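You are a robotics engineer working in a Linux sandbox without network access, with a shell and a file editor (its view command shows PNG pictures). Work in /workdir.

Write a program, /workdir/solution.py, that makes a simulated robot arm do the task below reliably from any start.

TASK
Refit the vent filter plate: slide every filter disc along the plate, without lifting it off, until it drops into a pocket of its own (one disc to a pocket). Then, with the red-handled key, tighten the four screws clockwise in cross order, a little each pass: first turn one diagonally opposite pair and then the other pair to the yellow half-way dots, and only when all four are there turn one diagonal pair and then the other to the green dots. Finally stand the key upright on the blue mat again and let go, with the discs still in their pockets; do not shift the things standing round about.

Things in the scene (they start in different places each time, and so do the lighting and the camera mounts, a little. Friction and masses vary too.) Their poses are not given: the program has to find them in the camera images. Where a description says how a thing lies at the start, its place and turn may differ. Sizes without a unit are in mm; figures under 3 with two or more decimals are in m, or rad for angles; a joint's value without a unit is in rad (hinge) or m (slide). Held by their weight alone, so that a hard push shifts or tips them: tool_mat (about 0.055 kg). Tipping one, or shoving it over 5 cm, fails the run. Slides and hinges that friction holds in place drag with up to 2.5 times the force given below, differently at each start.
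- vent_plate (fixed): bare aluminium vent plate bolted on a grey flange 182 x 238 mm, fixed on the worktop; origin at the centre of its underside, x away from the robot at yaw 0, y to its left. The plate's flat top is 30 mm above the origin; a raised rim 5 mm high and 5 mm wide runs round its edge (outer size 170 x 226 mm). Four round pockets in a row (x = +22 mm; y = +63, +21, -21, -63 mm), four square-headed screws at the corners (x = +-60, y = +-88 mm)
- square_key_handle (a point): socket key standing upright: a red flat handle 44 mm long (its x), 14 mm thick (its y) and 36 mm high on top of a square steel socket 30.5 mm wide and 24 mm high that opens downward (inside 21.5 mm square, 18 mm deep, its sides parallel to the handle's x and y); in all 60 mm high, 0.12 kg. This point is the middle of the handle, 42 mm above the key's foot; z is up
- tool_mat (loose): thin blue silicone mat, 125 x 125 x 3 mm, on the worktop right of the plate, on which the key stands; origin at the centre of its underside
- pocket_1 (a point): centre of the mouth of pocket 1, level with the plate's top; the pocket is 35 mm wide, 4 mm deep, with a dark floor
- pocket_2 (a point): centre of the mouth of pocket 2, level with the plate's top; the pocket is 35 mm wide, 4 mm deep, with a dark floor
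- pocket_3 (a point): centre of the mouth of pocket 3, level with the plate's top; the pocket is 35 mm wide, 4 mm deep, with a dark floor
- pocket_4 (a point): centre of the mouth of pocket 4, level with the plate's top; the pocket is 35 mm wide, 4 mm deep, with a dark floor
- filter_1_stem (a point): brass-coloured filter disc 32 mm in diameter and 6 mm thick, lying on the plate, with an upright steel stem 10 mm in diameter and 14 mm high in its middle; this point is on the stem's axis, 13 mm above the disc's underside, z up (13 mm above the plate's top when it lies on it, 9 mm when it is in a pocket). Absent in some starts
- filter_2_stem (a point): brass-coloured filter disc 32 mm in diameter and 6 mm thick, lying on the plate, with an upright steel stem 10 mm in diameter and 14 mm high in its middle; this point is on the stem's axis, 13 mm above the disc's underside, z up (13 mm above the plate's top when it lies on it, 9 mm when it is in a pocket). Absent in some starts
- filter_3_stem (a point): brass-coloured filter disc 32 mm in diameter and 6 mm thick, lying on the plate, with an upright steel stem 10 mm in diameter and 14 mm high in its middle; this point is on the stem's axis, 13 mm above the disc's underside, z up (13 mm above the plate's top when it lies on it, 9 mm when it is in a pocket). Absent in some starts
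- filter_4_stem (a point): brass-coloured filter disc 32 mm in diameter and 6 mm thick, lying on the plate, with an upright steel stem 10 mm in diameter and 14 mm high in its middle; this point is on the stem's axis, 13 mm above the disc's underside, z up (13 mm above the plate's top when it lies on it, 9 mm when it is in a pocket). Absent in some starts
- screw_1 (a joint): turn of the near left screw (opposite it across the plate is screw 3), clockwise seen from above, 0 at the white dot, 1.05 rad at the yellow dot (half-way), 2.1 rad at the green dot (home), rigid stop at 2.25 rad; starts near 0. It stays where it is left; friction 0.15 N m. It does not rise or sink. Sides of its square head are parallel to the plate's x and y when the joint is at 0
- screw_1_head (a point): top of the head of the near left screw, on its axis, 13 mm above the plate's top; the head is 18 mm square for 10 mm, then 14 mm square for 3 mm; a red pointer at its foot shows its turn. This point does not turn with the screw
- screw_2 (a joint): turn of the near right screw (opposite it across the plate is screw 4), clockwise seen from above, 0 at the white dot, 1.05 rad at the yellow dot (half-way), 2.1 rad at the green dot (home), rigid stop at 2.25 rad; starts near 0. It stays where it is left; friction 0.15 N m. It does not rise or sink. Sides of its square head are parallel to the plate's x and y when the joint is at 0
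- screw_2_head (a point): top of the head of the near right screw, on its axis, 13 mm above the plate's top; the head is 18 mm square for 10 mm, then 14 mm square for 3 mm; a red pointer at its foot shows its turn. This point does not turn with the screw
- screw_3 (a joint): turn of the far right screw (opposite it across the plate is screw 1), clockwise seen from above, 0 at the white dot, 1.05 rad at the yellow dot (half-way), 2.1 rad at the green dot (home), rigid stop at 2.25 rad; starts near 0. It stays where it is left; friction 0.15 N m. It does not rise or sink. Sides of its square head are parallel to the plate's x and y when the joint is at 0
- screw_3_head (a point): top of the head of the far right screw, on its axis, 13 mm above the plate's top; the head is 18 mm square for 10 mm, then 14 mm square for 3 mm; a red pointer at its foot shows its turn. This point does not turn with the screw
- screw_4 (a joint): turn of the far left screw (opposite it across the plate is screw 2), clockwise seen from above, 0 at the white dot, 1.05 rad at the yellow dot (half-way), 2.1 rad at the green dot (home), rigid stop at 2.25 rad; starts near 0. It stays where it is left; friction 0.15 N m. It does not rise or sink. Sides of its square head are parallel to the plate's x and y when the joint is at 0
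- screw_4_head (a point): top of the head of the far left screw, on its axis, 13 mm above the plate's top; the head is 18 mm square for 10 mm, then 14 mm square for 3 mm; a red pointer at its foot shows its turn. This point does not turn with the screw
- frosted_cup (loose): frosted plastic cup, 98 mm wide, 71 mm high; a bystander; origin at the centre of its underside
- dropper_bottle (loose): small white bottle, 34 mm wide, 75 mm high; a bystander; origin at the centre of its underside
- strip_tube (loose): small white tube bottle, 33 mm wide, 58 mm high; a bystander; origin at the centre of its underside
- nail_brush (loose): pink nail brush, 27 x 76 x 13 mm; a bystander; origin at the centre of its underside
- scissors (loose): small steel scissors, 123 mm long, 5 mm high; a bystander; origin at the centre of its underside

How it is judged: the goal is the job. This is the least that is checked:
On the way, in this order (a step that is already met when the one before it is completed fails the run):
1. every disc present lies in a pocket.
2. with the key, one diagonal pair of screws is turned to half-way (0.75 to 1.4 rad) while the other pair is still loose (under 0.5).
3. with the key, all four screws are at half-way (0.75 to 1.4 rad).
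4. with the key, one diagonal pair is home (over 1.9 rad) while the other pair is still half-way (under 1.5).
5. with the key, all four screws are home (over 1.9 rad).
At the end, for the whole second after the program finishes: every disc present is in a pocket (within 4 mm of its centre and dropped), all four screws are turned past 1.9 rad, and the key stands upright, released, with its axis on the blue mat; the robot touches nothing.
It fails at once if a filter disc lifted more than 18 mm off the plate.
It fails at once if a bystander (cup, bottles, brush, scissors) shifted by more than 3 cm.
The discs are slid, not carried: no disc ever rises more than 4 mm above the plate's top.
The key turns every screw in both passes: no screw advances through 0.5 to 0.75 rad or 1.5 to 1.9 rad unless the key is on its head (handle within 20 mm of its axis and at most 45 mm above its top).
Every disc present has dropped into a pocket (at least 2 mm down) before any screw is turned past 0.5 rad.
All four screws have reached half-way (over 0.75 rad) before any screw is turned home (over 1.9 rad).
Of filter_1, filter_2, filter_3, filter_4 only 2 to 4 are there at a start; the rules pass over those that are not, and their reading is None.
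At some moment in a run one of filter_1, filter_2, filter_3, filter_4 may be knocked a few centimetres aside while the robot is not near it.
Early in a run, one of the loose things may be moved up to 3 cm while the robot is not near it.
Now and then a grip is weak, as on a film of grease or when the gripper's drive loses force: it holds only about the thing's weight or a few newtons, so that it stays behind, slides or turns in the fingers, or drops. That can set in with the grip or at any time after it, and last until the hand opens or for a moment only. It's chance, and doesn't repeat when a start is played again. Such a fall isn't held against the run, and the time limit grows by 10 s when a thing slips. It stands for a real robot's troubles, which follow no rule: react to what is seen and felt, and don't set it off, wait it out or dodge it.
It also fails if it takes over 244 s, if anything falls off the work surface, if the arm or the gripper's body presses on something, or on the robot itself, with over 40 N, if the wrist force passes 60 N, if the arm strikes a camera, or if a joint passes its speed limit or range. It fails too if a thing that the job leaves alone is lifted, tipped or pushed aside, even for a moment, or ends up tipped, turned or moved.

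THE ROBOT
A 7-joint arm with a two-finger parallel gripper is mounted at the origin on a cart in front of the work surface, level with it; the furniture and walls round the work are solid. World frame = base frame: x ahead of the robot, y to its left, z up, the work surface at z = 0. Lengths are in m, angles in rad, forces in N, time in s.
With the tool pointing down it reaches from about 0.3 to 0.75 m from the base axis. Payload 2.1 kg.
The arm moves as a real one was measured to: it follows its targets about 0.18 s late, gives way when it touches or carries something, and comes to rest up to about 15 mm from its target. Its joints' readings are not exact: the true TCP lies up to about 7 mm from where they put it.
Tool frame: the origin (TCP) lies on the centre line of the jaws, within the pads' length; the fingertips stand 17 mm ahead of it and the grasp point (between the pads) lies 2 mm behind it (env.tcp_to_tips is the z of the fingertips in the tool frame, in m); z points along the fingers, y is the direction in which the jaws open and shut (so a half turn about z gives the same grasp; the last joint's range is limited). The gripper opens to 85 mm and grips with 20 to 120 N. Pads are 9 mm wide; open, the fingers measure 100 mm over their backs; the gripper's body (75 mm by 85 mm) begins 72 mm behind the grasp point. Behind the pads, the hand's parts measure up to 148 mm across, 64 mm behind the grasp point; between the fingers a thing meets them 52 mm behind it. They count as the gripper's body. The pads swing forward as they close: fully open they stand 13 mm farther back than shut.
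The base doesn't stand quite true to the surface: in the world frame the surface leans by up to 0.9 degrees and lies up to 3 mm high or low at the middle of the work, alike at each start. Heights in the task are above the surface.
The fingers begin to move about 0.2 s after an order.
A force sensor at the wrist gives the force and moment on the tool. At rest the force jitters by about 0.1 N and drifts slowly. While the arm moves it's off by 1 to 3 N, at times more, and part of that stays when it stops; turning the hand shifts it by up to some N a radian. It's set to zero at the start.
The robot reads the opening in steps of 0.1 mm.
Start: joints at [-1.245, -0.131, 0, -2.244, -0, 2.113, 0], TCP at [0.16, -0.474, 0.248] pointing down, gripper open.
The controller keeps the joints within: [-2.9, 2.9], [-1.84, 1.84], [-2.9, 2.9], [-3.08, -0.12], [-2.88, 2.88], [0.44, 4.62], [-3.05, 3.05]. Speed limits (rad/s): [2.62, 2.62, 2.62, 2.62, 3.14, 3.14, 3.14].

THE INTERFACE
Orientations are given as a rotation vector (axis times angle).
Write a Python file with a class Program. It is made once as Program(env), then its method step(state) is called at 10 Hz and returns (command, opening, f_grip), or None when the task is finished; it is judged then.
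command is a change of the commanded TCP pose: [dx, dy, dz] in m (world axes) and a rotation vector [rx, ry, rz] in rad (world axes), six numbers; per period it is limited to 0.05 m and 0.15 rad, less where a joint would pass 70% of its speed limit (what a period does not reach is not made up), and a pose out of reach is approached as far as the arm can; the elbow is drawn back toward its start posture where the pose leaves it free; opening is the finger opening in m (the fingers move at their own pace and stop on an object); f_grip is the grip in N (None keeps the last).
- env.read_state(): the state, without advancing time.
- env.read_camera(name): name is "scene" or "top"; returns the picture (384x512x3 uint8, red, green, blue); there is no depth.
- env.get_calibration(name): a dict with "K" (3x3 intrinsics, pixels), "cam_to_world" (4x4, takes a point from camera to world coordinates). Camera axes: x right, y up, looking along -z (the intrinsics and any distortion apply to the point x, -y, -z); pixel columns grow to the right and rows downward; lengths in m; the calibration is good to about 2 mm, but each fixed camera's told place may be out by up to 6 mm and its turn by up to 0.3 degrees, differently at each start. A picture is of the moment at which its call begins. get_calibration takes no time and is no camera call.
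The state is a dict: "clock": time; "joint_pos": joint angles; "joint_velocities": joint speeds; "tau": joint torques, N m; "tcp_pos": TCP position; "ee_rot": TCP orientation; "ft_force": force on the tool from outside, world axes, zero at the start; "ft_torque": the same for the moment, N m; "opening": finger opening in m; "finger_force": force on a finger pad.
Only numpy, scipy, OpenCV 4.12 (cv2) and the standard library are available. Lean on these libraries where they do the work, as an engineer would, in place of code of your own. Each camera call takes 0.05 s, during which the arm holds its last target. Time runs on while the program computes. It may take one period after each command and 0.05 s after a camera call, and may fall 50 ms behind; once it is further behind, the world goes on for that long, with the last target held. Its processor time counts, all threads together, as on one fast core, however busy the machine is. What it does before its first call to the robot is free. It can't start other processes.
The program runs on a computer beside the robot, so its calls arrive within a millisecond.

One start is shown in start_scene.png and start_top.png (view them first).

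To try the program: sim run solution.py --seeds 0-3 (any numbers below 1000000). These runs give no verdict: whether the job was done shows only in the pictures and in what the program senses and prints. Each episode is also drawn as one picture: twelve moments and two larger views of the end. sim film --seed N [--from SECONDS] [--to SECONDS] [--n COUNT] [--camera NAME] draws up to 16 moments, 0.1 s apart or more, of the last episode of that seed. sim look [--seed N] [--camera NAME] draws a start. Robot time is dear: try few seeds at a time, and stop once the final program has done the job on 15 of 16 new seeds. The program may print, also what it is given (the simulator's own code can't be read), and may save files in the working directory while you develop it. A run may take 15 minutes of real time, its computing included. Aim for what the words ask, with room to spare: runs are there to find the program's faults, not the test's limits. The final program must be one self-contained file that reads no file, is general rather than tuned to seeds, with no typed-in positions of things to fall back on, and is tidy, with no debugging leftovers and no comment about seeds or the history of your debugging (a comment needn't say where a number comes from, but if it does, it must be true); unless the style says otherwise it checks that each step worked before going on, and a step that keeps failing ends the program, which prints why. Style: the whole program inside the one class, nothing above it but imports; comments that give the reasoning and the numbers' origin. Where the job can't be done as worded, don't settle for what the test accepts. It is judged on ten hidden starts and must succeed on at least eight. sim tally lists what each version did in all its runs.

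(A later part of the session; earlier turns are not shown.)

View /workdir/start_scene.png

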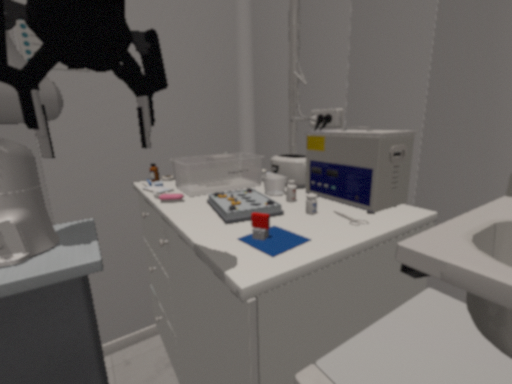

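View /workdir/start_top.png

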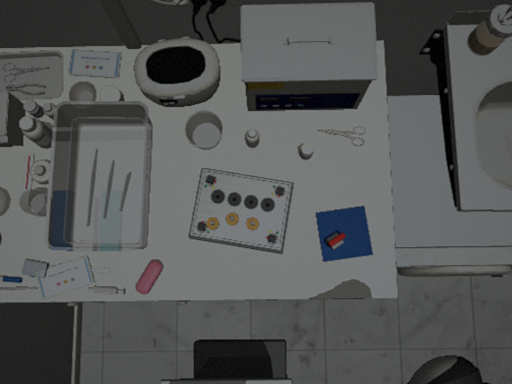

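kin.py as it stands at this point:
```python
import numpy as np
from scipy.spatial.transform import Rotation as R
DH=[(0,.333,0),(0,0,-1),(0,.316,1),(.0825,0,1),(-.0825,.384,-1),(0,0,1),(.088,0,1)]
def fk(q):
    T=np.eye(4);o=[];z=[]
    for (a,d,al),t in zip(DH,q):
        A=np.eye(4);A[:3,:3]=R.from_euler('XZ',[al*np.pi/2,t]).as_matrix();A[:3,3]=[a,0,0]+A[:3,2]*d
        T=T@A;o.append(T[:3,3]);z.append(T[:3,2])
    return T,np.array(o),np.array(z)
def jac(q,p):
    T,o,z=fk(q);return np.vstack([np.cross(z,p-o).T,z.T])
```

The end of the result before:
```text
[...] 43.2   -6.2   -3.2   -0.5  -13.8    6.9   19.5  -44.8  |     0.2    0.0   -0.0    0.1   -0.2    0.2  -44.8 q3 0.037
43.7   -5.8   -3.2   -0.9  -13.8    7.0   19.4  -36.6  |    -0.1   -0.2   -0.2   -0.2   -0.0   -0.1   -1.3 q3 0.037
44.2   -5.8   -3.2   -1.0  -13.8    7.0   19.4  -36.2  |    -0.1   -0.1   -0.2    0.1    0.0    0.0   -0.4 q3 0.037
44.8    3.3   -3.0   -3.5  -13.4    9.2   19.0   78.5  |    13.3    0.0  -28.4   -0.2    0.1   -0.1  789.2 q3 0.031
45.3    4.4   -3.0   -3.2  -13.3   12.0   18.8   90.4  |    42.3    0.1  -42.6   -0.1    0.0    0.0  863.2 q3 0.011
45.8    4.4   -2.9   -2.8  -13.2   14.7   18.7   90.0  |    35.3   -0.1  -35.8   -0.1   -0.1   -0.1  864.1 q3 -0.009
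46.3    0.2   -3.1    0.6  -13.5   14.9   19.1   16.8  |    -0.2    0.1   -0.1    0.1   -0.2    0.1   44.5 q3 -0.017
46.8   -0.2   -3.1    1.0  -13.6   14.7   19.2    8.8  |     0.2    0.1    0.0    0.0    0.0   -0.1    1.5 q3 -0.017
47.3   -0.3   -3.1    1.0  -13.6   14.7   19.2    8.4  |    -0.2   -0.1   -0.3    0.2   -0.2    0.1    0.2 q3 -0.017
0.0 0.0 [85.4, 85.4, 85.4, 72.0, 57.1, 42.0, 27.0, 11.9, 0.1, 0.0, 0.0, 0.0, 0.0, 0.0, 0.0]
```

```bash
cd /workdir; cat > v4.py <<'E'
import pickle
from kin import *
from scipy.optimize import least_squares
np.set_printoptions(precision=3,suppress=True,linewidth=200)
L,I=pickle.load(open('data/p2.pkl','rb'))
D=[]
for i,l in enumerate(L[:-2]):
  if l['clock']<8 : continue
  q=l['joint_pos'];c=L[i-2]
  v=(L[i+1]['joint_pos']-L[i-1]['joint_pos'])/.2; a=(L[i+1]['joint_pos']+L[i-1]['joint_pos']-2*q)/.01
  if abs(a).max()>.05 or np.linalg.norm(L[i]['cmd']-L[i-5]['cmd'])>.01 or abs(v).max()>.1: continue
  c=L[i-3]
  e=np.r_[c['cmd']-l['tcp_pos'],(R.from_rotvec(c['cr'])*R.from_rotvec(l['ee_rot']).inv()).as_rotvec()]
  D.append((q,l['tcp_pos'],e,v,jac(q,l['tcp_pos'])))
Kq=np.diag([40,30,50,25,35,25,10.])
for off in(0,.1,.174):
 for kx in(0,200,400,750,1200,2000):
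  T=[];V=[]
  for q,p,e,v,J in D:
    Jf=J.copy();Jf[:3]+=np.cross(J[3:].T,[0,0,off]).T
    dq=np.linalg.pinv(J)@e
    T.append((Jf.T@np.diag([kx]*3+[15]*3)@Jf+Kq)@dq);V.append(v)
  T=np.array(T);V=np.array(V)
  print(off,kx,' | '.join(' '.join('%.2f±%.2f'%(T[m,j].mean(),T[m,j].std()) for m in(V[:,j]>.01,V[:,j]<-.01) if m.any()) for j in (0,1,2,3,5,6)))
E
python3 v4.py
```

```text
0 0 -0.14±0.05 -0.11±0.05 | 0.34±0.39 -0.80±0.16 | -0.19±0.06 | 0.47±0.02 -0.67±0.06 | 0.72±0.00 -0.37±0.10 | 0.37±0.00 -0.69±0.00
0 200 -0.05±0.10 -0.41±0.02 | 0.47±0.15 -0.95±0.09 | -0.24±0.03 | 0.88±0.09 -1.24±0.02 | 0.56±0.00 -0.61±0.05 | 0.37±0.00 -0.69±0.00
0 400 0.04±0.24 -0.72±0.01 | 0.60±0.13 -1.10±0.07 | -0.29±0.08 | 1.28±0.15 -1.81±0.08 | 0.41±0.00 -0.85±0.20 | 0.37±0.00 -0.69±0.00
0 750 0.20±0.49 -1.25±0.06 | 0.83±0.56 -1.37±0.19 | -0.37±0.19 | 1.98±0.27 -2.81±0.19 | 0.13±0.00 -1.28±0.46 | 0.37±0.00 -0.69±0.00
0 1200 0.40±0.81 -1.94±0.12 | 1.12±1.13 -1.71±0.38 | -0.48±0.33 | 2.89±0.42 -4.10±0.33 | -0.22±0.01 -1.82±0.79 | 0.37±0.00 -0.69±0.00
0 2000 0.76±1.38 -3.17±0.23 | 1.64±2.14 -2.32±0.72 | -0.67±0.58 | 4.50±0.69 -6.38±0.58 | -0.84±0.01 -2.79±1.39 | 0.37±0.00 -0.69±0.00
0.1 0 -0.14±0.05 -0.11±0.05 | 0.34±0.39 -0.80±0.16 | -0.19±0.06 | 0.47±0.02 -0.67±0.06 | 0.72±0.00 -0.37±0.10 | 0.37±0.00 -0.69±0.00
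0.1 200 -0.07±0.07 -0.50±0.02 | 0.51±0.19 -1.08±0.08 | -0.25±0.04 | 0.83±0.03 -1.12±0.03 | 0.56±0.00 -0.48±0.01 | 0.37±0.00 -0.69±0.00
0.1 400 -0.00±0.18 -0.89±0.01 | 0.69±0.02 -1.37±0.04 | -0.31±0.12 | 1.19±0.05 -1.57±0.02 | 0.41±0.00 -0.60±0.09 | 0.37±0.00 -0.69±0.00
0.1 750 0.12±0.37 -1.59±0.07 | 0.99±0.37 -1.88±0.16 | -0.42±0.28 | 1.81±0.07 -2.36±0.05 | 0.14±0.00 -0.79±0.25 | 0.37±0.00 -0.69±0.00
0.1 1200 0.28±0.61 -2.47±0.13 | 1.38±0.82 -2.52±0.34 | -0.55±0.48 | 2.62±0.11 -3.37±0.10 | -0.21±0.00 -1.05±0.47 | 0.37±0.00 -0.69±0.00
0.1 2000 0.56±1.04 -4.05±0.25 | 2.08±1.64 -3.68±0.68 | -0.79±0.83 | 4.04±0.17 -5.17±0.21 | -0.82±0.01 -1.50±0.84 | 0.38±0.00 -0.69±0.00
0.174 0 -0.14±0.05 -0.11±0.05 | 0.34±0.39 -0.80±0.16 | -0.19±0.06 | 0.47±0.02 -0.67±0.06 | 0.72±0.00 -0.37±0.10 | 0.37±0.00 -0.69±0.00
0.174 200 -0.09±0.06 -0.57±0.02 | 0.55±0.24 -1.19±0.09 | -0.26±0.06 | 0.78±0.01 -1.02±0.05 | 0.59±0.00 -0.40±0.06 | 0.37±0.00 -0.69±0.00
0.174 400 -0.03±0.14 -1.03±0.02 | 0.76±0.10 -1.57±0.04 | -0.33±0.17 | 1.09±0.01 -1.37±0.04 | 0.46±0.00 -0.43±0.01 | 0.37±0.00 -0.69±0.00
0.174 750 0.07±0.28 -1.83±0.07 | 1.12±0.17 -2.26±0.11 | -0.45±0.36 | 1.63±0.03 -1.99±0.05 | 0.23±0.00 -0.48±0.08 | 0.38±0.00 -0.69±0.00
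0.174 1200 0.19±0.47 -2.87±0.14 | 1.59±0.51 -3.13±0.27 | -0.60±0.61 | 2.32±0.07 -2.77±0.07 | -0.07±0.00 -0.55±0.19 | 0.38±0.00 -0.69±0.00
0.174 2000 0.41±0.81 -4.71±0.27 | 2.43±1.11 -4.69±0.55 | -0.88±1.05 | 3.54±0.12 -4.18±0.13 | -0.60±0.00 -0.66±0.38 | 0.39±0.00 -0.69±0.00
```

```bash
cd /workdir; cat > probe3.py <<'E'
import numpy as np, cv2, pickle
from scipy.spatial.transform import Rotation as R
DH=[(0,.333,0),(0,0,-1),(0,.316,1),(.0825,0,1),(-.0825,.384,-1),(0,0,1),(.088,0,1)]
def fk(q):
    T=np.eye(4);o=[];z=[]
    for (a,d,al),t in zip(DH,q):
        A=np.eye(4);A[:3,:3]=R.from_euler('XZ',[al*np.pi/2,t]).as_matrix();A[:3,3]=[a,0,0]+A[:3,2]*d
        T=T@A;o.append(T[:3,3]);z.append(T[:3,2])
    return T,np.array(o),np.array(z)
def diff(a,b): return np.r_[a[0]-b[0],(a[1]*b[1].inv()).as_rotvec()]
class Program:
    def __init__(s, env):
        s.env=env; s.g=s.run(); s.log=[]; s.s=np.zeros(7); s.I=np.zeros(6); s.par=(.8,.002,.004,.2)
    def step(s, st):
        s.st=st
        try: next(s.g)
        except StopIteration:
            pickle.dump(s.log,open('data/p3.pkl','wb')); return None
        g=(s.p.copy(),R.from_euler('xz',[np.pi,s.yaw])); me=(st['tcp_pos'],R.from_rotvec(st['ee_rot']))
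        T,o,z=fk(st['joint_pos'])
        J,Jf=[np.vstack([np.cross(z,p-o).T,z.T]) for p in(me[0],o[6]+.107*z[6])]
        K=Jf.T@np.diag([400]*3+[15]*3)@Jf+np.diag([40,30,50,25,35,25,10.])
        Ji=np.linalg.pinv(J); a,e1,e2,ki=s.par
        err=.8*diff(s.tr[-3],me)+.2*diff(s.tr[-2],me); v=diff(g,s.tr[-1]); s.tr.append(g)
        s.s=np.clip(s.s+Ji@v/e1+Ji@err/e2,-1,1)
        lim=np.r_[[.002]*3,[.01]*3]
        s.I+=ki*np.clip(err,-lim,lim)/(1+(np.linalg.norm(diff(g,s.tr[-5])[:3])/.02)**2)
        b=s.I+J@np.linalg.solve(K,a*s.s*[.5,1.15,.45,1.2,.7,.45,.5])
        c=(g[0]+b[:3],R.from_rotvec(b[3:])*g[1]); d=diff(c,s.c); s.c=c
        s.err=err; s.log.append(dict(st,cmd=c[0],cr=c[1].as_rotvec(),err=err,s=s.s,I=s.I.copy(),g=g[0]))
        return d,0.,40
    def to(s,p,yaw,T,hold):
        p0=s.p.copy();y0=s.yaw;n=int(T*10);E=[]
        for i in range(n+hold):
            u=min(1,(i+1)/n);u=u*u*(3-2*u);s.p=p0+(p-p0)*u;s.yaw=y0+(yaw-y0)*u
            yield
            E.append(np.linalg.norm(s.err[:3])*1e3)
        print('  max %.1f mean %.1f; after'%(max(E[:n]),np.mean(E[:n])),np.round(E[n+2::2],1),np.round(s.err[3:]*1e3))
    def run(s):
        s.p=s.st['tcp_pos'].copy(); s.yaw=-1.245; s.c=(s.p.copy(),R.from_rotvec(s.st['ee_rot'])); s.tr=[s.c]*5
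        b=np.array([.48,-.05,.12])
        yield from s.to(b,0,2.5,12)
        for s.par in[(.8,.002,.004,.2),(.95,.001,.008,.15),(.7,.001,.002,.3)]:
            print(s.par)
            yield from s.to(b+[0,0,-.03],0,1,10)
            yield from s.to(b+[.05,.02,-.03],0,2,10)
            yield from s.to(b+[.047,.022,-.03],0,.4,10)
            yield from s.to(b+[-.06,.12,0],1,1.5,10)
            yield from s.to(b,0,1.5,10)
E
sim run probe3.py --seeds 1
cat > vis.py <<'E'
import pickle,glob,cv2,numpy as np
from scipy.spatial.transform import Rotation as R
np.set_printoptions(precision=2,suppress=True,linewidth=200)
def proj(cal,P):
    T=cal['cam_to_world'];c=(P-T[:3,3])@T[:3,:3]*[1,-1,-1];u=c@cal['K'].T;return u[...,:2]/u[...,2:]
def rot(a): return np.array([[np.cos(a),-np.sin(a)],[np.sin(a),np.cos(a)]])
def grid(h,s):
    a=np.arange(-round(h/s),round(h/s)+1)*s; return np.stack(np.meshgrid(a,a,indexing='ij'),-1)
def samp(im,cal,xy,z):
    u=proj(cal,np.dstack([xy,np.full(xy.shape[:2],z)])).astype('f4'); return cv2.remap(im,u,None,cv2.INTER_CUBIC)
P=np.array([[.022,y] for y in(.063,.021,-.021,-.063)]);S=np.array([[-.06,.088],[-.06,-.088],[.06,-.088],[.06,.088]])
out=[]
for f in sorted(glob.glob('data/start*.pkl')):
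    d=pickle.load(open(f,'rb'));cal=d['topcal'];im=np.mean(d['top'],0).astype('f4');v=im.max(2)
    G=grid(.36,.004)+[.52,0];o=samp(v,cal,G,.03);best=(-1,)
    for yaw in np.radians(np.arange(-180,180,4)):
        G=grid(.36,.004)@rot(yaw).T+[.52,0];o=samp(v,cal,G,.03)
        g=grid(.104,.004)[7:-7]
        t=((np.linalg.norm(g[:,:,None]-P,axis=3).min(2)>.0175)&(abs(g[:,:,None]-S).max(3).min(2)>.01)).astype('f4')
        m=cv2.matchTemplate(o,t,cv2.TM_CCOEFF_NORMED);i,j=np.unravel_index(m.argmax(),m.shape)
        if m.max()>best[0]: best=(m.max(),G[i+t.shape[0]//2,j+t.shape[1]//2],yaw)
    sc,c,yaw=best
    for it in range(3):
        Q=[]
        for p,z,r in[(p,.028,.021) for p in P]+[(p,.036,.017) for p in S]:
            g=grid(r,.001);w=(g+p)@rot(yaw).T+c;s=samp(v,cal,w,z);m=np.linalg.norm(g,axis=2)<r
            lo,hi=np.percentile(s[m],[20,90]);k=np.clip((hi-s)/(hi-lo)*2.5-1,0,1)*m
            Q.append((w*k[...,None]).sum((0,1))/k.sum())
        Q=np.array(Q);M=np.r_[P,S];H=(M-M.mean(0)).T@(Q-Q.mean(0));yaw=np.arctan2(H[0,1]-H[1,0],np.trace(H));c=Q.mean(0)-rot(yaw)@M.mean(0)
    print(sc,c*1e3,yaw,'\n',((Q-c)@rot(yaw)-M).T*1e3)
    o=samp(im,cal,(grid(.125,.00033)[::-1,::-1])@rot(yaw).T+c,.03)[80:-80];o*=230/np.percentile(o,95)
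    out.append(o)
    if len(out)==4: cv2.imwrite('b.png',cv2.resize(np.hstack([np.mean(d[k],0)@[1,-1.6,.6] for k in('top','scene')])*2+100,None,fx=1.8,fy=1.8).clip(0,255).astype('u1'))
cv2.imwrite('a.png',np.vstack([np.hstack(out[:2]),np.hstack(out[2:4])]).clip(0,255)[...,::-1].astype('uint8'))
E
python3 vis.py
```

View /workdir/a.png

View /workdir/b.png

```text
seed 1: ran (39.2 s)
  peaks (forces smoothed over 0.04 s; joint_speed as a share of its limit): {'wrist_N': 0.79, 'joint_speed': 0.25}
  printed:
      max 8.9 mean 5.2; after [4.5 1.4 1.8 1.2 1.8] [ 1. -1. -1.]
    (0.8, 0.002, 0.004, 0.2)
      max 3.3 mean 1.9; after [0.5 0.8 1.1 0.8] [ 1. -1. -1.]
      max 3.3 mean 1.6; after [0.6 0.8 0.8 0.7] [ 1. -1. -0.]
      max 1.3 mean 0.9; after [2.9 1.9 1.1 0.7] [ 0. -2.  2.]
      max 4.5 mean 2.8; after [1.  1.5 1.8 1.4] [ 0.  1. -2.]
      max 3.3 mean 2.6; after [2.7 1.9 1.3 0.6] [-1. -2.  3.]
    (0.95, 0.001, 0.008, 0.15)
      max 2.0 mean 1.1; after [0.8 1.  0.9 0.8] [2. 0. 1.]
      max 1.9 mean 1.3; after [0.6 0.6 0.6 0.6] [-1. -1.  1.]
      max 0.9 mean 0.7; after [0.9 0.4 0.3 0.3] [-1. -0.  1.]
      max 5.0 mean 3.0; after [0.8 1.5 2.  1.6] [ 2. -1. -4.]
      max 2.2 mean 1.9; after [2.  1.6 1.2 0.8] [-2. -1.  4.]
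    (0.7, 0.001, 0.002, 0.3)
      max 3.2 mean 1.7; after [0.9 1.4 0.8 1.4] [ 1. -1.  3.]
      max 3.7 mean 2.0; after [0.6 0.7 0.6 0.5] [-1. -1.  0.]
      max 1.0 mean 0.6; after [3.3 2.5 1.2 0.4] [ 0. -2. -1.]
      max 4.9 mean 3.0; after [1.6 1.7 1.7 1.6] [-1.  0. -4.]
      max 3.2 mean 2.6; after [3.  2.2 1.2 1.1] [ 1. -2.  6.]
seed 1 drawn, picture: /workdir/pics/film_6_1.png
1 run
0.8947591 [ 573.07 -132.43] -0.20455438476719054 
 [[ 0.57  0.49  0.35  0.11 -0.44 -0.74 -0.32 -0.03]
 [ 1.31  1.    0.93  0.6  -0.94 -0.97 -0.96 -0.96]]
0.9206781 [498.81 -35.98] 0.22253876752044416 
 [[ 0.43  0.46  0.46  0.38 -0.46 -0.51 -0.48 -0.29]
 [-0.37 -0.31 -0.3  -0.39  0.07  0.16  1.05  0.09]]
0.8690184 [565.75 -61.06] -0.24709178098767326 
 [[ 0.2   0.3   0.22  0.14  0.01 -0.66 -0.01 -0.2 ]
 [ 0.69  0.38  0.08  0.04 -0.16 -0.61 -0.43  0.02]]
0.86823106 [ 549.69 -104.13] 0.04106867289880794 
 [[ 0.13  0.18  0.23  0.25 -0.29 -0.49  0.1  -0.1 ]
 [ 0.27  0.1  -0.14 -0.11  0.12 -0.08 -0.24  0.09]]
```

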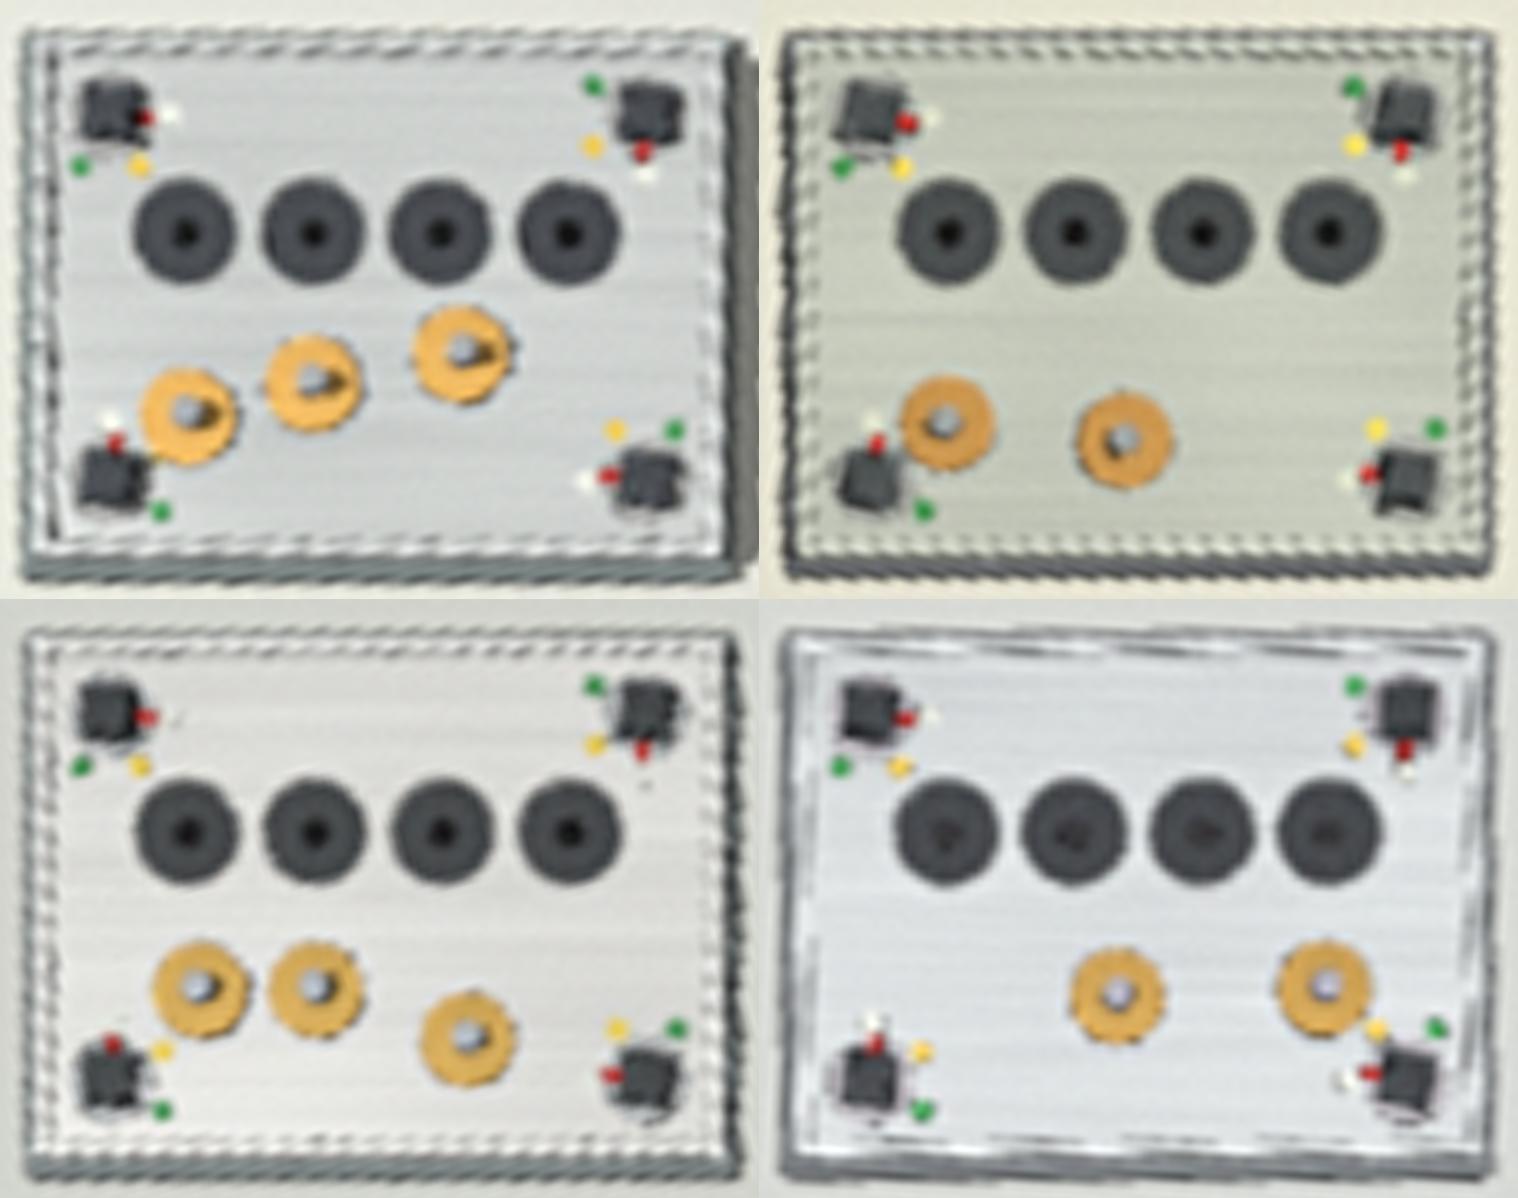

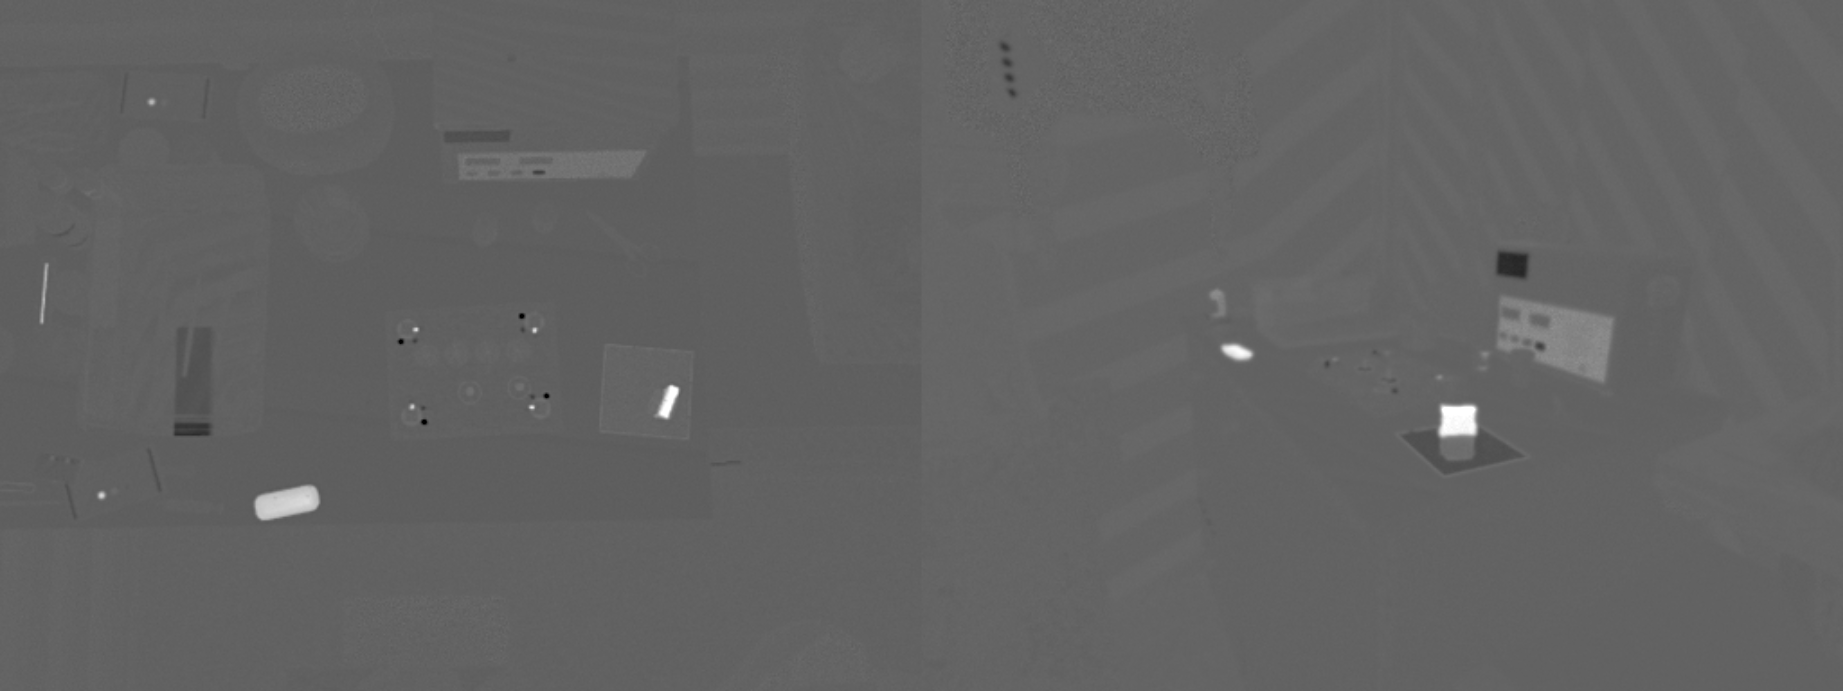

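```bash
cd /workdir; cat > solution.py <<'E'
import cv2
import numpy as np
from scipy import ndimage, optimize, special
from scipy.spatial.transform import Rotation


class Program:
    """Slides the discs home, tightens the screws in cross order and puts the key back."""

    class Setback(Exception):
        """A step did not work; the main loop looks again and retries."""

    # Plate frame, from the task's figures.
    PLATE_TOP = 0.030
    POCKETS = np.array([[0.022, 0.063], [0.022, 0.021], [0.022, -0.021], [0.022, -0.063]])
    SCREWS = np.array([[-0.06, 0.088], [-0.06, -0.088], [0.06, -0.088], [0.06, 0.088]])
    INSIDE_RIM = np.array([0.080, 0.108])
    HALF_WAY, HOME = 1.05, 2.1
    SLACK = 0.22
    GRIP_HEIGHT = 0.030
    FRICTION = 0.9 * np.array([0.5, 1.15, 0.45, 1.2, 0.7, 0.45, 0.5])
    JOINT_STIFFNESS = np.diag([40.0, 30, 50, 25, 35, 25, 10])
    FLANGE_STIFFNESS = np.diag([400.0, 400, 400, 15, 15, 15])
    LINKS = [(0, 0.333, 0), (0, 0, -1), (0, 0.316, 1), (0.0825, 0, 1),
             (-0.0825, 0.384, -1), (0, 0, 1), (0.088, 0, 1)]
    DOWN = np.array([0.0, 0.0, -1.0])

    def __init__(self, env):
        self.env = env
        self.cameras = {name: env.get_calibration(name) for name in ("top", "scene")}
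        self.sense(env.read_state())
        self.goal, self.goal_yaw = self.tip.copy(), self.yaw
        self.sent = (self.state["tcp_pos"], self.rot)
        self.trail = [self.sent] * 5
        self.breakaway, self.trim = np.zeros(7), np.zeros(6)
        self.yielding = np.zeros((3, 3))
        self.press, self.sink = None, 0.0
        self.force_zero = np.zeros(3)
        self.opening, self.grip = 0.0, 40.0
        self.shift, self.top = np.zeros(2), self.PLATE_TOP
        self.turns = np.zeros(4)
        self.seatings = []
        self.holding = False
        self.job = self.run()

    def step(self, state):
        self.sense(state)
        try:
            next(self.job)
        except StopIteration:
            return None
        except self.Setback as why:
            self.say(f"giving up: {why}")
            return None
        return self.servo(), self.opening, self.grip

    def sense(self, state):
        self.state = state
        self.rot = Rotation.from_rotvec(state["ee_rot"])
        axes = self.rot.as_matrix()
        self.tip = state["tcp_pos"] + self.env.tcp_to_tips * axes[:, 2]
        self.yaw = np.arctan2(axes[1, 0], axes[0, 0])

    def say(self, text):
        print(f"{self.state['clock']:6.1f} s  {text}")

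    # ------------------------------------------------------------------ geometry

    @staticmethod
    def turned(xy, angle):
        c, s = np.cos(angle), np.sin(angle)
        return np.asarray(xy) @ np.array([[c, s], [-s, c]])

    @staticmethod
    def nearest(angle, to, period):
        return angle + period * np.round((to - angle) / period)

    @staticmethod
    def twist(a, b):
        return np.r_[a[0] - b[0], (a[1] * b[1].inv()).as_rotvec()]

    @staticmethod
    def grid(half, pitch):
        n = round(half / pitch)
        return np.moveaxis(np.mgrid[-n:n + 1, -n:n + 1], 0, -1) * pitch

    def seen_at(self, xy):
        return self.centre + self.turned(xy, self.plate_yaw)

    def felt_at(self, xy, height):
        return np.r_[self.seen_at(xy) + self.shift, self.top + height]

    def on_plate(self, seen):
        return self.turned(seen[:2] - self.centre, -self.plate_yaw)

    # -------------------------------------------------------------------- vision

    def picture(self, camera, frames=1):
        return np.mean([self.env.read_camera(camera) for _ in range(frames)], 0, dtype=np.float32)

    def project(self, camera, points):
        pose, k = self.cameras[camera]["cam_to_world"], self.cameras[camera]["K"]
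        rays = ((points - pose[:3, 3]) @ pose[:3, :3] * [1, -1, -1]) @ k.T
        return rays[..., :2] / rays[..., 2:]

    def sample(self, image, xy, height):
        pixels = self.project("top", np.dstack([xy, np.full(xy.shape[:2], height)]))
        return cv2.remap(image, pixels.astype(np.float32), None, cv2.INTER_LINEAR)

    @staticmethod
    def redness(image):
        return image @ np.float32([1, -1.6, 0.6])

    @staticmethod
    def is_red(image):
        return image[..., 0] > 1.7 * np.maximum(image[..., 1], image[..., 2]) + 8

    @staticmethod
    def largest(mask):
        labels, count = ndimage.label(mask)
        return labels == 1 + np.argmax(np.bincount(labels.ravel())[1:]) if count else mask

    @staticmethod
    def centroid(points, weights):
        return np.tensordot(weights, points, 2) / max(weights.sum(), 1e-9)

    def find_plate(self, image):
        value = image.max(2)
        cells = self.grid(0.104, 0.004)[7:-7, :, None]
        template = np.float32((np.linalg.norm(cells - self.POCKETS, axis=3).min(2) > 0.0175)
                              & (np.abs(cells - self.SCREWS).max(3).min(2) > 0.01))
        matches = []
        for yaw in np.radians(np.arange(-60, 61, 4)):
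            area = self.turned(self.grid(0.36, 0.004), yaw) + [0.525, 0]
            scores = cv2.matchTemplate(self.sample(value, area, self.PLATE_TOP), template,
                                       cv2.TM_CCOEFF_NORMED)
            _, score, _, (col, row) = cv2.minMaxLoc(scores)
            matches.append((score, yaw, area[row + len(template) // 2, col + len(template.T) // 2]))
        score, self.plate_yaw, self.centre = max(matches, key=lambda match: match[0])
        if score < 0.5:
            raise self.Setback("the plate is not in view")

        def dark_spot(xy, height, radius):
            cells = self.grid(radius, 0.001)
            inside = np.linalg.norm(cells, axis=2) < radius
            patch = self.sample(value, self.seen_at(cells + xy), self.PLATE_TOP + height)
            dark, light = np.percentile(patch[inside], [20, 90])
            weights = np.clip(2.5 * (light - patch) / (light - dark) - 1, 0, 1)
            return xy + self.centroid(cells, weights * inside)

        for _ in range(3):
            pockets = np.array([dark_spot(xy, -0.002, 0.021) for xy in self.POCKETS])
            screws = np.array([dark_spot(xy, 0.005, 0.017) for xy in self.SCREWS])
            moments = (self.POCKETS - self.POCKETS.mean(0)).T @ pockets + self.SCREWS.T @ screws
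            row_middle = self.seen_at(pockets.mean(0))
            self.plate_yaw += np.arctan2(moments[0, 1] - moments[1, 0], np.trace(moments))
            self.centre = row_middle - self.turned(self.POCKETS.mean(0), self.plate_yaw)

    def find_discs(self, image):
        cells = self.grid(0.113, 0.001)[28:-28]
        r, g, b = np.moveaxis(self.sample(image, self.seen_at(cells), self.PLATE_TOP + 0.004), 2, 0)
        brass = np.clip((np.minimum(r, g) - b) / (r + g + b + 1) / 0.07 - 0.8, 0, 1) * (r > g)
        radius = np.linalg.norm(self.grid(0.016, 0.001), axis=2)
        ring = np.float32((radius > 0.007) & (radius < 0.016))
        cover = cv2.filter2D(brass, -1, ring / ring.sum(), borderType=cv2.BORDER_CONSTANT)
        discs = []
        while cover.max() > 0.6:
            near = np.linalg.norm(cells - cells.reshape(-1, 2)[cover.argmax()], axis=2) < 0.02
            discs.append(self.centroid(cells, np.clip(cover - 0.9 * cover.max(), 0, 1) * near))
            cover[near] = 0
        return np.reshape(discs, (-1, 2))

    def read_screw(self, image, index):
        cells = self.grid(0.018, 0.0005)
        radius = np.linalg.norm(cells, axis=2)
        patch = self.sample(image, self.seen_at(cells + self.SCREWS[index]), self.PLATE_TOP + 0.002)
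        red = self.redness(patch) * (radius > 0.008) * (radius < 0.018)
        weights = np.clip(red - 0.5 * red.max(), 0, None)
        if red.max() < 15 or np.count_nonzero(weights) > 400:
            return None
        x, y = self.centroid(cells, weights)
        return self.nearest(index * np.pi / 2 - np.arctan2(y, x), self.HALF_WAY, 2 * np.pi)

    def find_mat(self, image):
        cells = self.grid(0.25, 0.002) + self.centre + [0, -0.25]
        r, g, b = np.moveaxis(self.sample(image, cells, 0.003), 2, 0)
        blue = self.largest((b > 1.6 * r + 5) & (g > 1.2 * r) & (b > 1.2 * g))
        if blue.sum() * 0.002 ** 2 < 0.3 * 0.125 ** 2:
            raise self.Setback("the mat is not in view")
        return np.array(cv2.minAreaRect(np.float32(cells[blue]))[0])

    def handle_faces(self, camera, pixels, middle, rot):
        edges = rot.as_matrix().T * np.array([[0.022], [0.007], [0.018]])
        eye = self.cameras[camera]["cam_to_world"][:3, 3]
        faces = []
        for i in range(3):
            face = middle + edges[i] * np.sign(edges[i] @ (eye - middle))
            origin = self.project(camera, face)
            sides = self.project(camera, face + edges[[i - 1, i - 2]]) - origin
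            normals = self.turned(sides[::-1], np.pi / 2)
            normals /= np.linalg.norm(normals, axis=1, keepdims=True)
            half, offset = np.abs((normals * sides).sum(1)), (pixels - origin) @ normals.T
            faces.append(np.prod(special.ndtr((offset + half) / 0.7) - special.ndtr((offset - half) / 0.7), 1))
        return np.transpose(faces)

    def find_key(self, image):
        cells = self.grid(0.28, 0.002) + (self.centre + self.mat) / 2
        height = 0.045
        for _ in range(2):
            red = self.largest(self.is_red(self.sample(image, cells, height)))
            if red.sum() * 0.002 ** 2 < 0.5 * 0.044 * 0.014:
                raise self.Setback("the key is not in view")
            xy = cells[red].mean(0)
            if np.all(np.abs(self.on_plate(xy)) < self.INSIDE_RIM):
                height = self.PLATE_TOP + 0.042
        along = np.linalg.eigh(np.cov(cells[red].T))[1][:, 1]
        pixels = np.int_(self.project("top", np.r_[xy, height]) + self.grid(16, 1)).reshape(-1, 2)
        observed = np.float64(self.redness(image[pixels[:, 1], pixels[:, 0]]))

        def misfit(pose):
            faces = self.handle_faces("top", pixels, np.r_[pose[:2], height], Rotation.from_euler("z", pose[2]))
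            return faces @ optimize.nnls(faces, observed)[0] - observed

        fit = optimize.least_squares(misfit, np.r_[xy, np.arctan2(along[1], along[0])],
                                     x_scale=[0.001, 0.001, 0.05], max_nfev=15)
        return np.r_[fit.x[:2], height], fit.x[2]

    # -------------------------------------------------------------------- motion

    @property
    def force(self):
        return self.state["ft_force"] - self.force_zero

    def jacobians(self):
        origin, frame, origins, axes = np.zeros(3), np.eye(3), [], []
        for (a, d, quarter_turns), angle in zip(self.LINKS, self.state["joint_pos"]):
            origin = origin + a * frame[:, 0]
            frame = frame @ Rotation.from_euler("XZ", [quarter_turns * np.pi / 2, angle]).as_matrix()
            origin = origin + d * frame[:, 2]
            origins.append(origin)
            axes.append(frame[:, 2])
        return [np.hstack([np.cross(axes, point - np.array(origins)), axes]).T
                for point in (self.state["tcp_pos"], origin + 0.107 * frame[:, 2])]

    def servo(self):
        rot = Rotation.from_euler("xz", [np.pi, self.goal_yaw])
        goal = (self.goal - rot.apply([0, 0, self.env.tcp_to_tips]), rot)
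        actual = (self.state["tcp_pos"], self.rot)
        error = 0.8 * self.twist(self.trail[-3], actual) + 0.2 * self.twist(self.trail[-2], actual)
        error[:3] -= self.yielding @ error[:3]
        advance = self.twist(goal, self.trail[-1])
        recent = self.twist(goal, self.trail[0])
        self.trail = self.trail[1:] + [goal]

        at_tcp, at_flange = self.jacobians()
        stiffness = at_flange.T @ self.FLANGE_STIFFNESS @ at_flange + self.JOINT_STIFFNESS
        self.breakaway = np.clip(self.breakaway + np.linalg.pinv(at_tcp) @ (advance / 0.001 + error / 0.008), -1, 1)
        limit = np.repeat([0.002, 0.01], 3)
        haste = np.linalg.norm(recent / np.repeat([0.015, 0.3], 3))
        self.trim += 0.22 * np.clip(error, -limit, limit) / (1 + haste ** 4)
        self.trim = np.clip(self.trim, -8 * limit, 8 * limit)
        lead = self.trim + at_tcp @ np.linalg.solve(stiffness, self.breakaway * self.FRICTION)
        if self.press is not None:
            self.sink += np.clip(0.0003 * (self.press - self.force[2]), -0.003, 0.003)
        target = (goal[0] + lead[:3] + self.sink * self.DOWN, Rotation.from_rotvec(lead[3:]) * rot)

        command = self.twist(target, self.sent)
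        command /= max(1, np.linalg.norm(command[:3]) / 0.048, np.linalg.norm(command[3:]) / 0.148)
        self.sent = (self.sent[0] + command[:3], Rotation.from_rotvec(command[3:]) * self.sent[1])
        return command

    def wait(self, periods):
        for _ in range(periods):
            yield

    def tare(self):
        readings = []
        for _ in range(2):
            yield
            readings.append(self.state["ft_force"])
        self.force_zero = np.mean(readings, 0)

    def move(self, goal, yaw=None, speed=0.2, turn_rate=0.9):
        start, start_yaw = self.goal, self.goal_yaw
        way, turn = goal - start, 0.0 if yaw is None else yaw - start_yaw
        length = np.linalg.norm(way)
        periods = int(np.ceil(10 * max(length / speed, abs(turn) / turn_rate, np.sqrt(6 * length / 0.8), 0.1)))
        for u in np.arange(1, periods + 1) / periods:
            share = u * u * (3 - 2 * u)
            self.goal, self.goal_yaw = start + share * way, start_yaw + share * turn
            yield
            if np.linalg.norm(self.force) > 25 and self.force @ way < 0:
                self.goal = self.tip.copy()
                raise self.Setback("the hand ran into something")

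    def settle(self, tolerance=0.001):
        yield from self.wait(2)
        for _ in range(12):
            yield
            if np.linalg.norm((self.goal - self.tip)[:2]) < tolerance:
                return

    def stiffen(self):
        jump = self.yielding @ (self.tip - self.goal)
        self.goal = self.goal + jump
        self.trail = [(position + jump, rot) for position, rot in self.trail]
        self.yielding, self.press, self.sink = np.zeros((3, 3)), None, 0.0

    def rise(self, height):
        self.stiffen()
        if self.goal[2] < self.top + height - 0.002:
            yield from self.move(np.r_[self.goal[:2], self.top + height])

    def touch(self, direction, reach, force=3.0, speed=0.02):
        self.yielding = np.outer(direction, direction)
        for _ in range(int((reach + 0.012) / speed * 10)):
            self.goal = self.goal + direction * speed / 10
            yield
            if -self.force @ direction > force:
                return
        raise self.Setback("felt nothing where a surface should be")

    def spiral(self, radius, periods, found):
        middle = self.goal
        for i in range(periods):
            if found():
                return True
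            self.goal = middle + np.r_[self.turned([0.001 + (radius - 0.001) * i / periods, 0], 0.45 * i), 0]
            yield
        return found()

    def set_jaws(self, opening, grip):
        self.opening, self.grip = opening, grip
        yield from self.wait(3)
        for _ in range(10):
            before = self.state["opening"]
            yield
            if abs(self.state["opening"] - before) < 0.0003:
                return

    # ------------------------------------------------------------------- the job

    def feel_plate(self):
        yaw = self.plate_yaw - np.pi / 2
        yield from self.move(self.felt_at([0.057, 0], 0.07), yaw, speed=0.25)
        yield from self.move(self.felt_at([0.057, 0], 0.016))
        yield from self.wait(3)
        yield from self.tare()
        yield from self.touch(self.DOWN, 0.035)
        self.top = self.tip[2]
        self.stiffen()
        for start, contact, height in (([0.06, 0], [0.0725, 0], 0.002), ([0.06, -0.055], [0.06, -0.0745], 0.005)):
            yield from self.move(self.felt_at(start, height), speed=0.08)
            yield from self.settle(0.002)
            yield from self.tare()
            direction = self.felt_at(contact, height) - self.goal
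            direction /= np.linalg.norm(direction)
            yield from self.touch(direction, 0.04, force=4.0)
            self.shift = self.shift + direction[:2] * ((self.tip - self.felt_at(contact, height)) @ direction)
            self.stiffen()
            yield from self.move(self.goal - 0.005 * direction)
        self.say(f"plate felt {np.round(1000 * np.r_[self.shift, self.top - self.PLATE_TOP], 1)} mm from where it was seen")

    def look(self):
        yield from self.rise(0.07)
        bearing = np.arctan2(self.mat[1], self.mat[0]) - 0.3
        yield from self.move(np.r_[self.turned([0.42, 0], bearing), self.top + 0.08], self.nearest(self.goal_yaw, self.goal_yaw, np.pi), speed=0.3)
        yield from self.wait(2)
        return self.picture("top", 2)

    def plan_slide(self, discs):
        gaps = np.linalg.norm(discs[:, None] - self.POCKETS, axis=2)
        seated = gaps < 0.003
        plans = []
        for disc, pocket in zip(*optimize.linear_sum_assignment(gaps ** 2 - (gaps < 0.01))):
            if seated[disc, pocket]:
                continue
            start, end = discs[disc], self.POCKETS[pocket]
            others = np.delete(discs, disc, 0)
            obstacles = np.r_[others, self.SCREWS]
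            keep = np.minimum(0.036, np.linalg.norm(obstacles - start, axis=1) - 0.0005)
            vias = np.r_[[(start + end) / 2], self.grid(0.09, 0.006).reshape(-1, 2)]
            vias = vias[np.all(np.abs(vias) < self.INSIDE_RIM - 0.017, 1)]
            paths = np.r_[np.linspace(start, vias, 12), np.linspace(vias, end, 12)]
            overlap = np.clip(keep - np.linalg.norm(paths[:, :, None] - obstacles, axis=3), 0, 1).max((0, 2))
            cost = np.linalg.norm(vias - start, axis=1) + np.linalg.norm(vias - end, axis=1) + 100 * overlap
            cost[0] -= 0.02
            best = cost.argmin()
            plans.append((cost[best], [start, vias[best], end] if best else [start, end], others))
        return min(plans, key=lambda plan: plan[0])[1:] if plans else None

    def jaw_yaw(self, path, others):
        dx, dy = path[-1] - path[-2]
        options = []
        for swing in np.radians(np.arange(-90, 90, 15)):
            yaw = np.arctan2(dy, dx) + swing - np.pi / 2
            fingers = path[0] + self.turned([[[0, 0.016]], [[0, -0.016]]], yaw)
            room = min(np.linalg.norm(fingers - self.SCREWS, axis=2).min() - 0.013,
                       np.linalg.norm(fingers - others, axis=2).min(initial=1) - 0.005)
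            options.append((abs(swing) + 1000 * max(0, 0.010 - room), yaw))
        return self.nearest(min(options)[1] + self.plate_yaw, -1.0, np.pi)

    def slide_disc(self, path, others):
        self.opening = 0.026
        yield from self.move(self.felt_at(path[0], 0.055), self.jaw_yaw(path, others), speed=0.3)
        yield from self.move(self.felt_at(path[0], 0.026))
        yield from self.settle(0.002)
        yield from self.tare()
        yield from self.move(self.felt_at(path[0], 0.010), speed=0.04)
        yield from self.settle()
        if self.force[2] > 4:
            raise self.Setback("the fingers landed on something beside the stem")
        yield from self.set_jaws(0.0, 40.0)
        if not 0.007 < self.state["opening"] < 0.013:
            raise self.Setback("the stem is not between the fingers")
        across = self.rot.apply([1, 0, 0]) * [1, 1, 0]
        offset = across * ((self.tip - self.goal) @ across)
        yield from self.touch(self.DOWN, 0.005, force=1.5, speed=0.01)
        self.press, level = 2.0, self.tip[2]
        for point in path[1:]:
            yield from self.move(self.felt_at(point, self.goal[2] - self.top) + offset, speed=0.03)

        def dropped():
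            return self.tip[2] < level - 0.0025

        for _ in range(8):
            if not dropped():
                yield
        felt = yield from self.spiral(0.004, 40, dropped)
        self.yielding = np.eye(3)
        yield from self.wait(2)
        self.say(f"disc slid from {np.round(1000 * path[0])} to {np.round(1000 * path[-1])}, drop felt: {felt}")
        self.stiffen()
        yield from self.set_jaws(0.026, 40.0)

    def take_key(self, middle, yaw):
        self.opening = 0.045
        xy = middle[:2] + self.shift
        foot = middle[2] - 0.042 - self.PLATE_TOP + self.top
        yield from self.move(np.r_[xy, max(foot + 0.075, self.top + 0.05)], self.nearest(yaw, -0.5, np.pi))
        yield from self.settle(0.003)
        yield from self.tare()
        yield from self.move(np.r_[xy, foot + self.GRIP_HEIGHT], speed=0.06)
        yield from self.settle()
        yield from self.set_jaws(0.0, 100.0)
        self.check_grip()
        self.holding = True
        self.seatings = []
        yield from self.touch(self.DOWN, 0.005, speed=0.015)
        self.foot_below = self.tip[2] - foot
        self.say(f"key taken")

    def check_grip(self):
        if not 0.012 < self.state["opening"] < 0.016:
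            raise self.Setback("the key is not square between the fingers")

    def carry(self, xy, yaw=None):
        yield from self.rise(self.foot_below + 0.026)
        yield from self.wait(1)
        yield from self.move(np.r_[xy, self.goal[2]], yaw, speed=0.15)
        self.check_grip()

    def seat_model(self, index, yaw):
        xy = self.turned(self.SCREWS[index], self.plate_yaw)
        return np.column_stack([0.0015 * np.eye(2), 0.007 * xy, 0.007 * self.turned(xy, np.pi / 2),
                                self.turned([0.002, 0], yaw), self.turned([0, 0.0005], yaw)])

    def seat_offset(self, index, yaw):
        if not self.seatings:
            return np.zeros(2)
        model, offsets = (np.concatenate(part) for part in zip(*self.seatings))
        weights = np.linalg.solve(model.T @ model + 0.0008 ** 2 * np.eye(6), model.T @ offsets)
        return self.seat_model(index, yaw) @ weights

    def turn_screw(self, index, target):
        yaw = self.nearest(self.plate_yaw - self.turns[index], 0.0, np.pi / 2)
        head = self.felt_at(self.SCREWS[index], 0)[:2]
        aim = head + self.seat_offset(index, yaw)
        yield from self.carry(aim, yaw)
        yield from self.move(np.r_[aim, self.top + self.foot_below + 0.018])
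        yield from self.settle()
        yield from self.tare()
        yield from self.touch(self.DOWN, 0.03, force=2.5)
        self.press = 2.5

        def seated():
            return self.tip[2] < self.top + self.foot_below + 0.006

        if not (yield from self.spiral(0.007, 70, seated)):
            raise self.Setback(f"the key does not go onto screw {index + 1}")
        self.yielding, self.press = np.eye(3), 4.0
        end = yaw - (target - self.turns[index]) - self.SLACK
        for _ in self.move(self.goal, end, turn_rate=0.8):
            yield
            self.check_grip()
        yield from self.wait(4)
        self.seatings.append((self.seat_model(index, self.yaw), self.tip[:2] - head))
        self.turns[index] += yaw - self.yaw - self.SLACK
        self.say(f"screw {index + 1} turned to {self.turns[index]:.2f} rad")
        yield from self.move(self.goal, end + self.SLACK)
        yield from self.wait(1)

    def stow_key(self):
        yield from self.carry(self.mat + self.shift)
        yield from self.move(np.r_[self.goal[:2], self.top - self.PLATE_TOP + self.foot_below + 0.012])
        yield from self.wait(3)
        yield from self.tare()
        yield from self.touch(self.DOWN, 0.02)
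        self.stiffen()
        yield from self.set_jaws(0.045, 40.0)
        self.holding = False

    def read_screws(self, image):
        seen = [self.read_screw(image, index) for index in range(4)]
        self.turns = np.array([old if new is None else new for old, new in zip(self.turns, seen)])
        self.say("pointers at " + ", ".join("hidden" if turn is None else f"{turn:.2f}" for turn in seen))

    def run(self):
        image = self.picture("top", 3)
        self.find_plate(image)
        self.mat = self.find_mat(image)
        yield from self.feel_plate()
        for _ in range(12):
            image = yield from self.look()
            self.mat = self.find_mat(image)
            plan = self.plan_slide(self.find_discs(image))
            if plan:
                yield from self.slide_disc(*plan)
                continue
            self.read_screws(image)
            if self.turns.min() > 1.9:
                return
            yield from self.take_key(*self.find_key(image))
            for target in (self.HALF_WAY, self.HOME):
                for index in (1, 3, 0, 2):
                    yield from self.turn_screw(index, target)
                yield from self.carry(self.mat + self.shift)
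                yield from self.wait(2)
                self.read_screws(self.picture("top", 2))
            yield from self.stow_key()
E
cat > devtail.py <<'E'

import pickle
_P=Program
class Program(_P):
    def __init__(s, env):
        s.log=[]; s.pics=[]
        super().__init__(env)
    def picture(s,c,frames=1):
        im=super().picture(c,frames); s.pics.append((s.state['clock'],c,cv2.imencode('.png',im.round().astype('u1'),[cv2.IMWRITE_PNG_COMPRESSION,0])[1] if 0 else im.round().astype('u1'))); return im
    def dump(s):
        pickle.dump(dict(log=s.log,pics=s.pics,cams=s.cameras,attrs={k:getattr(s,k,None) for k in('centre','plate_yaw','shift','top','mat','foot_below')}),open('data/run_SEED.pkl','wb'))
    def step(s,st):
        try: r=super().step(st)
        except Exception:
            s.dump(); raise
        g=s.job; names=[]
        while g is not None and hasattr(g,'gi_code'): names.append(g.gi_code.co_name); g=g.gi_yieldfrom
        s.log.append(dict(st,tip=s.tip,yaw=s.yaw,goal=s.goal.copy(),gyaw=s.goal_yaw,f=s.force,sink=s.sink,trim=s.trim.copy(),ph='/'.join(names[1:])))
        if r is None or st['clock']>243.5 and len(s.log)%50==0: s.dump()
        return r
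E
cat > go.sh <<'E'
#!/bin/bash
# go.sh seed...: run solution.py with the logging wrapper
for s in "$@"; do cat solution.py devtail.py $EXTRA | sed "s/run_SEED/run_$s/" > dev_$s.py; (sim run dev_$s.py --seeds $s > data/out_$s.txt 2>&1; rm dev_$s.py) ; cat data/out_$s.txt; done
E
chmod +x go.sh
cat > lg.py <<'E'
import pickle,sys,numpy as np
from solution import Program as P
d=pickle.load(open(f'data/run_{sys.argv[1]}.pkl','rb'));a=d['attrs'];t0,t1=map(float,sys.argv[2:4]);n=int(sys.argv[4]) if len(sys.argv)>4 else 1
f=lambda v,k='%6.1f':' '.join(k%x for x in v)
r=lambda v:np.r_[P.turned(v[:2],-a['plate_yaw']),v[2]]
o=np.r_[a['centre']+a['shift'],a['top']]
for l in d['log'][::n]:
  if t0<=l['clock']<=t1: print('%.1f'%l['clock'],f(r(l['tip']-o)*1e3),'|g',f(r(l['goal']-l['tip'])*1e3,'%4.1f'),'|F',f(r(l['f']),'%4.1f'),'|Tz %.2f yaw %.2f op %.1f ff %.0f'%(l['ft_torque'][2],l['yaw']-a['plate_yaw'],l['opening']*1e3,l['finger_force']),l['ph'][-22:])
E
time ./go.sh 0
```

```text
seed 0: ran (18.57 s, 0.12 s of it while the program computed)
  peaks (forces smoothed over 0.04 s; joint_speed as a share of its limit): {'wrist_N': 5.4, 'joint_speed': 0.38}
  printed:
      10.3 s  plate felt [-0.6 -2.2  6.5] mm from where it was seen
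      17.3 s  giving up: the stem is not between the fingers
seed 0 drawn, picture: /workdir/pics/film_7_0.png
1 run

real	0m42.477s
user	0m0.064s
sys	0m0.031s
```

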